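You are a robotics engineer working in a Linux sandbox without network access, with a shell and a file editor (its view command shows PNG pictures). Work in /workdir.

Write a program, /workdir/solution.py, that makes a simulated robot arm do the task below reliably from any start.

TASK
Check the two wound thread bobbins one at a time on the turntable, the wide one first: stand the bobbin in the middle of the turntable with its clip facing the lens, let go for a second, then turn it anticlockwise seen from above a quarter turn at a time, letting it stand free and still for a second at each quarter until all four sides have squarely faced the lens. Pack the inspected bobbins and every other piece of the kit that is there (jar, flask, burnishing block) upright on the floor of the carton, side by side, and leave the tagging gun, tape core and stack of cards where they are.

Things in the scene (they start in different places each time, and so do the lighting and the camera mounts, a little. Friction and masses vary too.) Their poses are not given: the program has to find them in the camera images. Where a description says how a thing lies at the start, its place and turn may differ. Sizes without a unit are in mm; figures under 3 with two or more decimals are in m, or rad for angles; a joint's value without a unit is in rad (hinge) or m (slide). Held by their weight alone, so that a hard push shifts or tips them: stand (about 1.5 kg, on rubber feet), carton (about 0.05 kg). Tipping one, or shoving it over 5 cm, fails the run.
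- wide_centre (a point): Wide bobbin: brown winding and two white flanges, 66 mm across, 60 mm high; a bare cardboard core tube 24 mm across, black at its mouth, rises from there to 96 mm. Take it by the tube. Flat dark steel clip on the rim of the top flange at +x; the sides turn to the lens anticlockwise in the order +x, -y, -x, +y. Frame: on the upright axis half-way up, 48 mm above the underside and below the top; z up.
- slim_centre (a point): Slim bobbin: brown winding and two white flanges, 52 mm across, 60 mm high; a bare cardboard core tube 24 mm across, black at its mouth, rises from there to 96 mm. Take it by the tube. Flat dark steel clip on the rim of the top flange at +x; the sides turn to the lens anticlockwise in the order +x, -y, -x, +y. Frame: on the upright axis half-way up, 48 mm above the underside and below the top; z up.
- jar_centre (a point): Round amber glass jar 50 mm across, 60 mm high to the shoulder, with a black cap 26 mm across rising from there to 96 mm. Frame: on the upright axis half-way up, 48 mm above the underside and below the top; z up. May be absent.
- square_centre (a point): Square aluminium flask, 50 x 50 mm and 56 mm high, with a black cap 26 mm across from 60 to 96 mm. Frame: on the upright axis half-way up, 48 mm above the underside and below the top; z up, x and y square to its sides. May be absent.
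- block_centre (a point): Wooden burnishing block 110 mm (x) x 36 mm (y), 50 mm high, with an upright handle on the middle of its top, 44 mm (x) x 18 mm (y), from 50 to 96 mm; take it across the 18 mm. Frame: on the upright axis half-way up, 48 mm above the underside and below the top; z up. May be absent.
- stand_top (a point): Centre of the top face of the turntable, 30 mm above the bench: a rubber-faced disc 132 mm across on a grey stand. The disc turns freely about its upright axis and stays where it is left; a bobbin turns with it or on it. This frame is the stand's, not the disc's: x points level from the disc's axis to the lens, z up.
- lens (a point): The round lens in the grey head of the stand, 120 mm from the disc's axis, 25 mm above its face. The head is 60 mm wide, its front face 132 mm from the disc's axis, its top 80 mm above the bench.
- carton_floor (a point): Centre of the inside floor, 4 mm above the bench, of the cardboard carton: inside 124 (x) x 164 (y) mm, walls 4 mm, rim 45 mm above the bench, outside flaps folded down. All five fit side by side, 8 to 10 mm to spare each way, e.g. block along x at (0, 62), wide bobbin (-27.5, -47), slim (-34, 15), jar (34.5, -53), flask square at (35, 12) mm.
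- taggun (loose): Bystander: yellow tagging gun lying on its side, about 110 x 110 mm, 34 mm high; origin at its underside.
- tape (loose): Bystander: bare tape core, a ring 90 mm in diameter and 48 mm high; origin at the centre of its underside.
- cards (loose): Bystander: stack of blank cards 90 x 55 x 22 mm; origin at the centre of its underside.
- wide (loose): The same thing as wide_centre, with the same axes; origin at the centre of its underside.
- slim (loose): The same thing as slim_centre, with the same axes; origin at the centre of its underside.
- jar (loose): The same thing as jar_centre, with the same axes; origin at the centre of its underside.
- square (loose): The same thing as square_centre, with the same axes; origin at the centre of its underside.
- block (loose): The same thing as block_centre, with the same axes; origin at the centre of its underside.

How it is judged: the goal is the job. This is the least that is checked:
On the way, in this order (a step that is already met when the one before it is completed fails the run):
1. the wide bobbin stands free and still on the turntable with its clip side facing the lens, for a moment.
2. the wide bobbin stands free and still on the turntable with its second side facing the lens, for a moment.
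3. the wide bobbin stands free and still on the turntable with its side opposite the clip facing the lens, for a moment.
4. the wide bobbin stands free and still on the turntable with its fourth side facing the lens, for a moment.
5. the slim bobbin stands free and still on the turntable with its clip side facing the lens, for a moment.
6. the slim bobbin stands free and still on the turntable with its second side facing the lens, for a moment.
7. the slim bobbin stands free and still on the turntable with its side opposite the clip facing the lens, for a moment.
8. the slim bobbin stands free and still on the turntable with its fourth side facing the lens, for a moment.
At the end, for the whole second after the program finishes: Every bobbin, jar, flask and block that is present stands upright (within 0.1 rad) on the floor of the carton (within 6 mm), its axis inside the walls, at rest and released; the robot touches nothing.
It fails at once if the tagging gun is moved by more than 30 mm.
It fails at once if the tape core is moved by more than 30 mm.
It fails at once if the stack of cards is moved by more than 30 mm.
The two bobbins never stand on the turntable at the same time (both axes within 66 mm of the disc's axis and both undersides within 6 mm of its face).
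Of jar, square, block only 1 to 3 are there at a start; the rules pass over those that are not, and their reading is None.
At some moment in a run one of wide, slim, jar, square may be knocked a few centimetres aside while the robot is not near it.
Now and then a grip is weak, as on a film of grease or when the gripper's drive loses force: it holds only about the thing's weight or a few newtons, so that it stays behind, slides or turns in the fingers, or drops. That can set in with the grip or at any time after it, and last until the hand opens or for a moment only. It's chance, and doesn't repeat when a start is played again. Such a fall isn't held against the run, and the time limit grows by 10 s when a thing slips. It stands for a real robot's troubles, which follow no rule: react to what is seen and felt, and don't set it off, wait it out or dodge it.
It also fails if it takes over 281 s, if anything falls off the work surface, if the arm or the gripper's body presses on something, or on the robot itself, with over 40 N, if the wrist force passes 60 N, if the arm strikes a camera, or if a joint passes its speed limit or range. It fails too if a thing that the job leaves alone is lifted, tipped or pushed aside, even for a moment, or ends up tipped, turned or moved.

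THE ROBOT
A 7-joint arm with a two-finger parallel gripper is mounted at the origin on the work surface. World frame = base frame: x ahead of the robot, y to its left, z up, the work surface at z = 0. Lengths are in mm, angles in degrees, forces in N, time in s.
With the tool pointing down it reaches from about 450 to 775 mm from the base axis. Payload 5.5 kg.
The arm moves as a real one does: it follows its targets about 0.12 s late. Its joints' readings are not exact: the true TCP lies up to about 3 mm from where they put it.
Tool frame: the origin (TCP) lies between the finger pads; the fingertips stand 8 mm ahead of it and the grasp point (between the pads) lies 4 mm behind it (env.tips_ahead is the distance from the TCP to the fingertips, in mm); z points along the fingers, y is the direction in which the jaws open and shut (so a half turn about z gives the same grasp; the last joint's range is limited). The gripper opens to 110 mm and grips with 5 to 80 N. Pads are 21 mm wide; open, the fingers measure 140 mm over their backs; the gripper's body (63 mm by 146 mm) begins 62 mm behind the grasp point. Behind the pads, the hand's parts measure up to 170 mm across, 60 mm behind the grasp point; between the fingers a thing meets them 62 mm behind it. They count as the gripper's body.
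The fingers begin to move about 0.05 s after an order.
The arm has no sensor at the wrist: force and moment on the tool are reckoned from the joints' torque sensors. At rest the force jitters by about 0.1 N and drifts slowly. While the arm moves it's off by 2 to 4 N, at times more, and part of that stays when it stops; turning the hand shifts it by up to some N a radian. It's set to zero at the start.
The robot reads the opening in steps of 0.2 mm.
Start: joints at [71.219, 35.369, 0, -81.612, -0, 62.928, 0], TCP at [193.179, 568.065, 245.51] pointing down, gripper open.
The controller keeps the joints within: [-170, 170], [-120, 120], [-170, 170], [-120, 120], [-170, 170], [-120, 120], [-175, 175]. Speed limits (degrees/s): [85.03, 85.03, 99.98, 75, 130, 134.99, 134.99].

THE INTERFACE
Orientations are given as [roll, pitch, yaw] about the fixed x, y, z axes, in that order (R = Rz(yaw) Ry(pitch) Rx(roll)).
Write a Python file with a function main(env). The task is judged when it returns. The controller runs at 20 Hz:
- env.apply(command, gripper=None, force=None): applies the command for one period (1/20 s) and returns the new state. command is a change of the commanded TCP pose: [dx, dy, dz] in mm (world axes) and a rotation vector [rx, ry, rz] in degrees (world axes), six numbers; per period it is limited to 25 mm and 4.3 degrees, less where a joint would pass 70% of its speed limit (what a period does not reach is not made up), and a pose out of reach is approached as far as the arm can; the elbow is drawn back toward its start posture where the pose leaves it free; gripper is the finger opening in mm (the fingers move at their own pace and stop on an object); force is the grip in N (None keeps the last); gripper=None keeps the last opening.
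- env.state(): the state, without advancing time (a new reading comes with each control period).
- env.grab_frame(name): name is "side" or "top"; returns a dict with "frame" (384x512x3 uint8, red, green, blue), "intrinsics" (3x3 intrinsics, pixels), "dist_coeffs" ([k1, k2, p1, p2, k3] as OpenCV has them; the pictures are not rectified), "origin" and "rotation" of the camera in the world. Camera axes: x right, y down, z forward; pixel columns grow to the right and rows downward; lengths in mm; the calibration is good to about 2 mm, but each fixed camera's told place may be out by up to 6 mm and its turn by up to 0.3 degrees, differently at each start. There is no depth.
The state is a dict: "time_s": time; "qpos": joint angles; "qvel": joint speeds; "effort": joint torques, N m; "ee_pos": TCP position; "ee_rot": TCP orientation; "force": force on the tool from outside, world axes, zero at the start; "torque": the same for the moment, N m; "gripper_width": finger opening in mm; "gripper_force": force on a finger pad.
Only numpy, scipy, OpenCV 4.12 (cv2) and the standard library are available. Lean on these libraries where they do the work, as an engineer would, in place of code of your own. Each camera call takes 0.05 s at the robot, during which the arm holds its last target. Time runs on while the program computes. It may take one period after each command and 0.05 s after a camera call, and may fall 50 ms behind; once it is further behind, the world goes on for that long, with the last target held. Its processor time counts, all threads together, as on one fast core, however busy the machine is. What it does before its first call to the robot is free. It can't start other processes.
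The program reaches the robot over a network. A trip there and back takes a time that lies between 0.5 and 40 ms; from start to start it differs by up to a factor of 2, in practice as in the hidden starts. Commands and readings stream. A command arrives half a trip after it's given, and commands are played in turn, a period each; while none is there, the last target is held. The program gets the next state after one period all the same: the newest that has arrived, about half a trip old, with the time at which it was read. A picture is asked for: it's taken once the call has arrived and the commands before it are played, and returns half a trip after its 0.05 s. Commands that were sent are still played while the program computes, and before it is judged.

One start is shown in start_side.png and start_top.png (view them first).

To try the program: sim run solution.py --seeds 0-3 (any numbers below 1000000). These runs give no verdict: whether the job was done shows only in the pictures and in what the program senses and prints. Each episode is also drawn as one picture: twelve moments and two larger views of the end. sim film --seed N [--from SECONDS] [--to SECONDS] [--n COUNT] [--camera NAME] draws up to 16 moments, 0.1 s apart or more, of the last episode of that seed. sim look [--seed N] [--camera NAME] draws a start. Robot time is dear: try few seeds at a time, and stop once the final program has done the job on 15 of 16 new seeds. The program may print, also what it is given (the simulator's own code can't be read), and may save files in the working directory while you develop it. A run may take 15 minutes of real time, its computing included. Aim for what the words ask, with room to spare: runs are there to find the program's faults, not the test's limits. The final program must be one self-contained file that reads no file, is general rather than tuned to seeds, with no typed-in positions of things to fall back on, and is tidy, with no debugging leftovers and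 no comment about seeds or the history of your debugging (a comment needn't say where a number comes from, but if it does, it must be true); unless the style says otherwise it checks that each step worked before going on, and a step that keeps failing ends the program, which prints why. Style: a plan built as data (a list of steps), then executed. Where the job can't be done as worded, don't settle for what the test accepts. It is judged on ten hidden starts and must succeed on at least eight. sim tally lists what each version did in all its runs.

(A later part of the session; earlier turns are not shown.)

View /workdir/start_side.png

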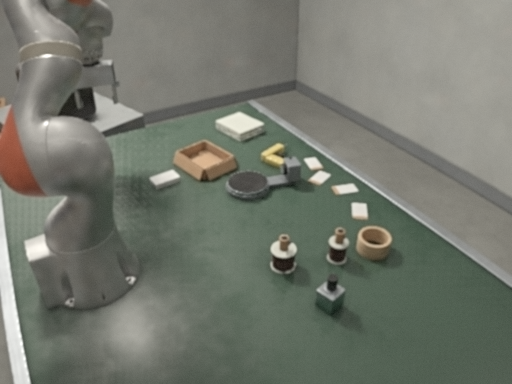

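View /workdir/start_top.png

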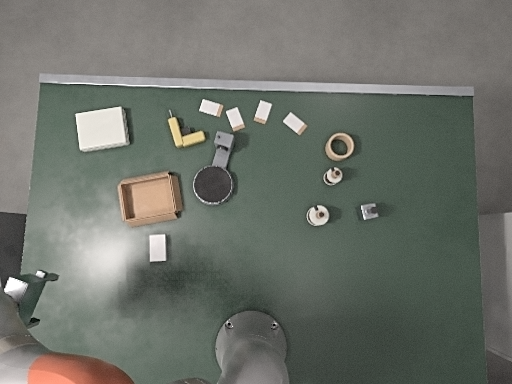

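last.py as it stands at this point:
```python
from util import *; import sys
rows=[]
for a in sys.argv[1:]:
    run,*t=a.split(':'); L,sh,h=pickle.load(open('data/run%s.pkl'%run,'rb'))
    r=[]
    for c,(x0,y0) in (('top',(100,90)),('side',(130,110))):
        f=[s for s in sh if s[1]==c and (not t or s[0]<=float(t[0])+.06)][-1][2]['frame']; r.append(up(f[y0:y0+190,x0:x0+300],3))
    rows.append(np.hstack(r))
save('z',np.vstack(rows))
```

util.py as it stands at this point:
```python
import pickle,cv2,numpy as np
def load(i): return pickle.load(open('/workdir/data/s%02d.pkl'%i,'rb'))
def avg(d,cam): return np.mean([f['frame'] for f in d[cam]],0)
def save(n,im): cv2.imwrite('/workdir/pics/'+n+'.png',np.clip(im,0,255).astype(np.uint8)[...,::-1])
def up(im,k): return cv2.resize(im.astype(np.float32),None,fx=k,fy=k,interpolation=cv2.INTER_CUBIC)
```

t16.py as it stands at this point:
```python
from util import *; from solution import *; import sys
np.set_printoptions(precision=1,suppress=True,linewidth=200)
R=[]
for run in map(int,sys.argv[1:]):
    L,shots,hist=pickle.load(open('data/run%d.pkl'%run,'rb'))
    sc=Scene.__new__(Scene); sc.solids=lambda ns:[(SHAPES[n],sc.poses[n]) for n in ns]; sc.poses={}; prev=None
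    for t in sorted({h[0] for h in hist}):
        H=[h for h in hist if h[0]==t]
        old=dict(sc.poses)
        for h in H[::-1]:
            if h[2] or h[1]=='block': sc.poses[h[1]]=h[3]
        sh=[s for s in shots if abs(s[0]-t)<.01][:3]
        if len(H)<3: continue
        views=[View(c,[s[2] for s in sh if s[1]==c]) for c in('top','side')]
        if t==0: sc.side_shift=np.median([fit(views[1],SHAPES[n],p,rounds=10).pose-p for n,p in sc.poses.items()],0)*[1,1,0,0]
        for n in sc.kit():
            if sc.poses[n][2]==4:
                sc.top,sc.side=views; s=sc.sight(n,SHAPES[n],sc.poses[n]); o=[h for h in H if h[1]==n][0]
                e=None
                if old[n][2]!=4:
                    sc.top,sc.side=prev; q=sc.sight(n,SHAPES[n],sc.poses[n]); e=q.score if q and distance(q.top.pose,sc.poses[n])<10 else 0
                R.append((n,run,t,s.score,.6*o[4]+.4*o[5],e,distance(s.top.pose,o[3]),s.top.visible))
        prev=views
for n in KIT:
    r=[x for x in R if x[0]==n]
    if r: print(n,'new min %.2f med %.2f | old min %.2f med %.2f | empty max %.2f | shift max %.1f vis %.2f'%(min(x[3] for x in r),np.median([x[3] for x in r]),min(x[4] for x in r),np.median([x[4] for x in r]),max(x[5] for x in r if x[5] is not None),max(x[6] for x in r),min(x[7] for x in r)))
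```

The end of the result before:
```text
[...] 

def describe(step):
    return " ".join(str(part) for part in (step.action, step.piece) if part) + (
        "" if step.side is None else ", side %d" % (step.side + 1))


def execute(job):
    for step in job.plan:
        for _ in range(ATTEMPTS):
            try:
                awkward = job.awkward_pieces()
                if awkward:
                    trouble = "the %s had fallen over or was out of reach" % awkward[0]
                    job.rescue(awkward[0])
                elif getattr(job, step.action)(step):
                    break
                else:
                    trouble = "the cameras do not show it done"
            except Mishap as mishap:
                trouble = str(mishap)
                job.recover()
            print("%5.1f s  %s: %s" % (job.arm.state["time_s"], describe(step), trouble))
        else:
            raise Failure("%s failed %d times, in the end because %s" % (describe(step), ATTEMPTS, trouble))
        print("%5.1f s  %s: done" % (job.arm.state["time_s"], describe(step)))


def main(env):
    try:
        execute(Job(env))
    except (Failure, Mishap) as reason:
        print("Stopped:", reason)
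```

```bash
cd /workdir; cat data/run104.txt; echo; sed -n '10,$p' data/run106.txt; python3 last.py 104 106; python3 - <<'E'
from util import *
np.set_printoptions(precision=1,suppress=True,linewidth=220)
for run in (104,106,100,101,102):
    L,sh,h=pickle.load(open('data/run%d.pkl'%run,'rb'))
    for k in range(1,len(L)):
        if L[k-1,16]==0 and L[k,16]>0 and L[k-1,7]<22.6 and abs(L[k-1,7]-17.9)>.3:
            j=k-1
            while L[j,16]==0: j-=1
            print(run,'t %.1f after grip %.1f'%(L[k,0],L[k,0]-L[j,0]),'at',L[k,1:4],'from',L[j,1:4]); 
            i=np.arange(max(j+2,k-42),k,2); print('   gf',L[i,8],'\n   w ',L[i,7],'\n   z ',L[i,3],'\n   fz',L[i,6])
E
```

View /workdir/pics/z.png

```text
   0.0 see stand  True [519.5 134.    0.  333.8] 0.88 0.71 
   0.0 see carton  True [512.8 357.5   0.   -2.4] 0.78 0.85 
   0.0 see gun  True [756.7 271.9   0.    3.5] 0.83 0.82 
   0.0 see tape  True [ 687.8 -381.1    0.     0. ] 0.82 0.87 
   0.0 see cards  True [298.9 319.2   0.  162.6] 0.98 0.95 
   0.0 see wide  True [ 622.7 -188.1    0.   225.7] 0.88 0.87 
   0.0 see slim  True [ 523.4 -402.7    0.    70.2] 0.85 0.93 
   0.0 see block  True [ 417.6 -217.     0.   117.8] 0.68 0.86 
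   0.0 see square  True [ 612.8 -289.1    0.    20.1] 0.89 0.88 
   0.0 none jar
   0.0 slots {'wide': array([-22.8, -46.3]), 'block': array([ 0. , 61.3]), 'slim': array([-33.3,  14.6]), 'square': array([28.8, 10.1])}
  13.9 lower [76. 60.  8.] False [ 622.7 -188.1   76.  -104.3    0. ]
  18.3 grip None 23.473999999999997 15.999856889247894
  22.3 see carton  True [512.9 357.5   0.   -2.4] 0.78 0.85 
  22.3 see slim  True [ 523.5 -402.7    0.    70.4] 0.84 0.93 
  22.3 see block  True [ 417.7 -217.     0.   117.9] 0.67 0.86 
  22.3 see square  True [ 612.8 -289.2    0.    20. ] 0.90 0.90 
  22.3 see wide  True [ 616.  -184.1    0.   225.4] 0.87 0.89 
  22.3 learn [0.2 1. ] raw -2.2 res -0.0 [-0.5 -2.1  0.   0.   0.   0. ]
  22.3 learn [ 1.  -0.2] raw 7.5 res 0.1 [ 6.7 -4.   0.   0.   0.   0. ]
  22.3 ##  22.3 s  calibrate wide: done
  27.9 lower [76. 60.  8.] False [ 622.7 -188.1   76.   -59.6    0. ]
  28.7 grip None 23.473999999999997 15.999641418457031
  32.7 lower [109.  32.   5.] False [526.2 130.  109.   48.8   0. ]
  33.3 lower [102.   8.   3.] True [526.2 130.  106.3  48.8   0. ]
  35.8 see wide  False [519.3 140.1  30.  333.8] 0.18 0.39 
  37.2 see carton  True [512.9 357.5   0.   -2.4] 0.78 0.85 
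  37.2 see slim  True [ 523.5 -402.8    0.    70.3] 0.84 0.93 
  37.2 see block  True [ 417.6 -216.9    0.   117.8] 0.67 0.86 
  37.2 see square  True [ 612.8 -289.1    0.    19.5] 0.89 0.90 
  37.2 see wide LYING False [503.8 115.5  30.   51.4] 0.51 0.57 
  37.2 see wide LYING False [505.4 113.8  30.   50. ] 0.51 0.56 
  37.2 see wide LYING False [505.  114.2  30.   51.5] 0.51 0.59 
  37.2 ## Stopped: the wide is not to be seen, standing or lying flat

   0.0 see jar  True [ 668.5 -224.7    0.     0. ] 0.78 0.80 
   0.0 slots {'jar': array([ 34.4, -54.4]), 'wide': array([-25.7, -46.4]), 'block': array([ 0. , 61.4]), 'slim': array([-33.4,  14.8]), 'square': array([28.2, 10.4])}
  14.9 lower [76. 60.  8.] False [ 483.9 -380.8   76.    47.1    0. ]
  19.2 grip None 23.473999999999997 15.99990963935852
  23.8 see carton  True [440.1 261.9   0.  171.2] 0.71 0.80 
  23.8 see wide  True [ 481.6 -382.5    0.   302.7] 0.92 0.85 
  23.8 see slim  True [ 525.7 -216.7    0.     9.7] 0.86 0.87 
  23.8 see block  True [ 427.3 -281.8    0.    39.4] 0.81 0.73 
  23.8 see square  True [493.4 -67.6   0.   32.4] 0.87 0.81 
  23.8 see jar  True [ 668.4 -224.6    0.     0. ] 0.79 0.79 
  23.8 learn [0.7 0.7] raw 2.8 res 0.0 [1.9 2.  0.  0.  0.  0. ]
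  23.8 learn [ 0.7 -0.7] raw 0.5 res 0.0 [2.2 1.7 0.  0.  0.  0. ]
  23.8 ##  23.8 s  calibrate wide: done
  29.0 lower [76. 60.  8.] False [ 670.7 -222.9   76.  -105.     0. ]
  32.8 grip None 25.652 15.999984741210938
  38.7 lower [83. 32.  5.] False [421.8 315.8  83.   41.1   0. ]
  39.4 lower [76.  8.  3.] True [421.8 315.8  79.5  41.1   0. ]
  41.1 lower [78.  8.  3.] True [416.8 322.7  79.5  41.1   0. ]
  43.5 see carton  True [440.2 262.    0.  171.2] 0.70 0.80 
  43.5 see wide  True [ 481.7 -382.5    0.   302.8] 0.92 0.85 
  43.5 see slim  True [ 525.7 -216.7    0.     9.7] 0.86 0.87 
  43.5 see block  True [ 427.3 -281.8    0.    39.4] 0.81 0.73 
  43.5 see square  True [493.5 -67.5   0.   32.6] 0.87 0.81 
  43.5 see jar  False [415.7 317.9   4.   56.1] 0.45 0.58 [ 32.7 -51.5]
  43.5 see jar  False [415.7 318.    4.    0. ] 0.45 0.57 [ 32.8 -51.6]
  43.5 see jar  False [415.7 317.8   4.    0. ] 0.45 0.58 [ 32.8 -51.4]
  43.5 see jar  False [415.7 317.8   4.    0. ] 0.45 0.57 [ 32.7 -51.4]
  43.5 ## Stopped: the jar is not to be seen, standing or lying flat
100 t 69.9 after grip 1.4 at [609.5  37.5 136.4] from [609.4  36.5 106. ]
   gf [16.  16.  16.  16.  16.  16.  16.  16.  16.  16.  16.  16.  19.6] 
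   w  [23.5 23.5 23.5 23.5 23.5 23.5 23.5 23.5 23.5 23.5 23.2 22.7 12.8] 
   z  [106.  106.  106.  106.  106.2 107.3 108.7 109.7 110.4 114.4 123.4 131.9 135.4] 
   fz [ 1.2  1.   1.3  0.6 -0.4 -1.3 -0.8 -0.6 -1.3 -1.6 -1.3  1.3 32.1]
101 t 80.2 after grip 1.3 at [566.4  80.6 136.3] from [565.8  79.3 106. ]
   gf [16.  16.  16.  16.  16.  16.  16.  16.  16.  16.  16.  16.  21.7] 
   w  [23.5 23.5 23.5 23.5 23.5 23.5 23.5 23.5 23.5 23.5 23.2 22.7 11.6] 
   z  [106.  106.  106.  106.  106.2 107.3 108.7 109.7 110.4 114.4 123.4 131.8 135.4] 
   fz [ 2.2  1.9  1.9  1.6 -0.1 -1.4 -1.6 -2.3 -2.9 -5.2 -2.3 -1.1 35. ]
102 t 138.8 after grip 1.4 at [484.3 109.7 135.7] from [483.7 108.9 106. ]
   gf [16. 16. 16. 16. 16. 16. 16. 16. 16. 16. 16. 16.  1.] 
   w  [23.5 23.5 23.5 23.5 23.5 23.5 23.5 23.5 23.5 23.5 23.2 22.5 10.4] 
   z  [106.  106.  106.  106.  106.2 107.2 108.7 109.6 110.4 114.4 123.5 131.8 135.2] 
   fz [ 0.5  0.5  0.5  0.2 -1.7 -2.8 -2.4 -1.9 -3.  -2.5 -1.3 -0.4  1.6]
```

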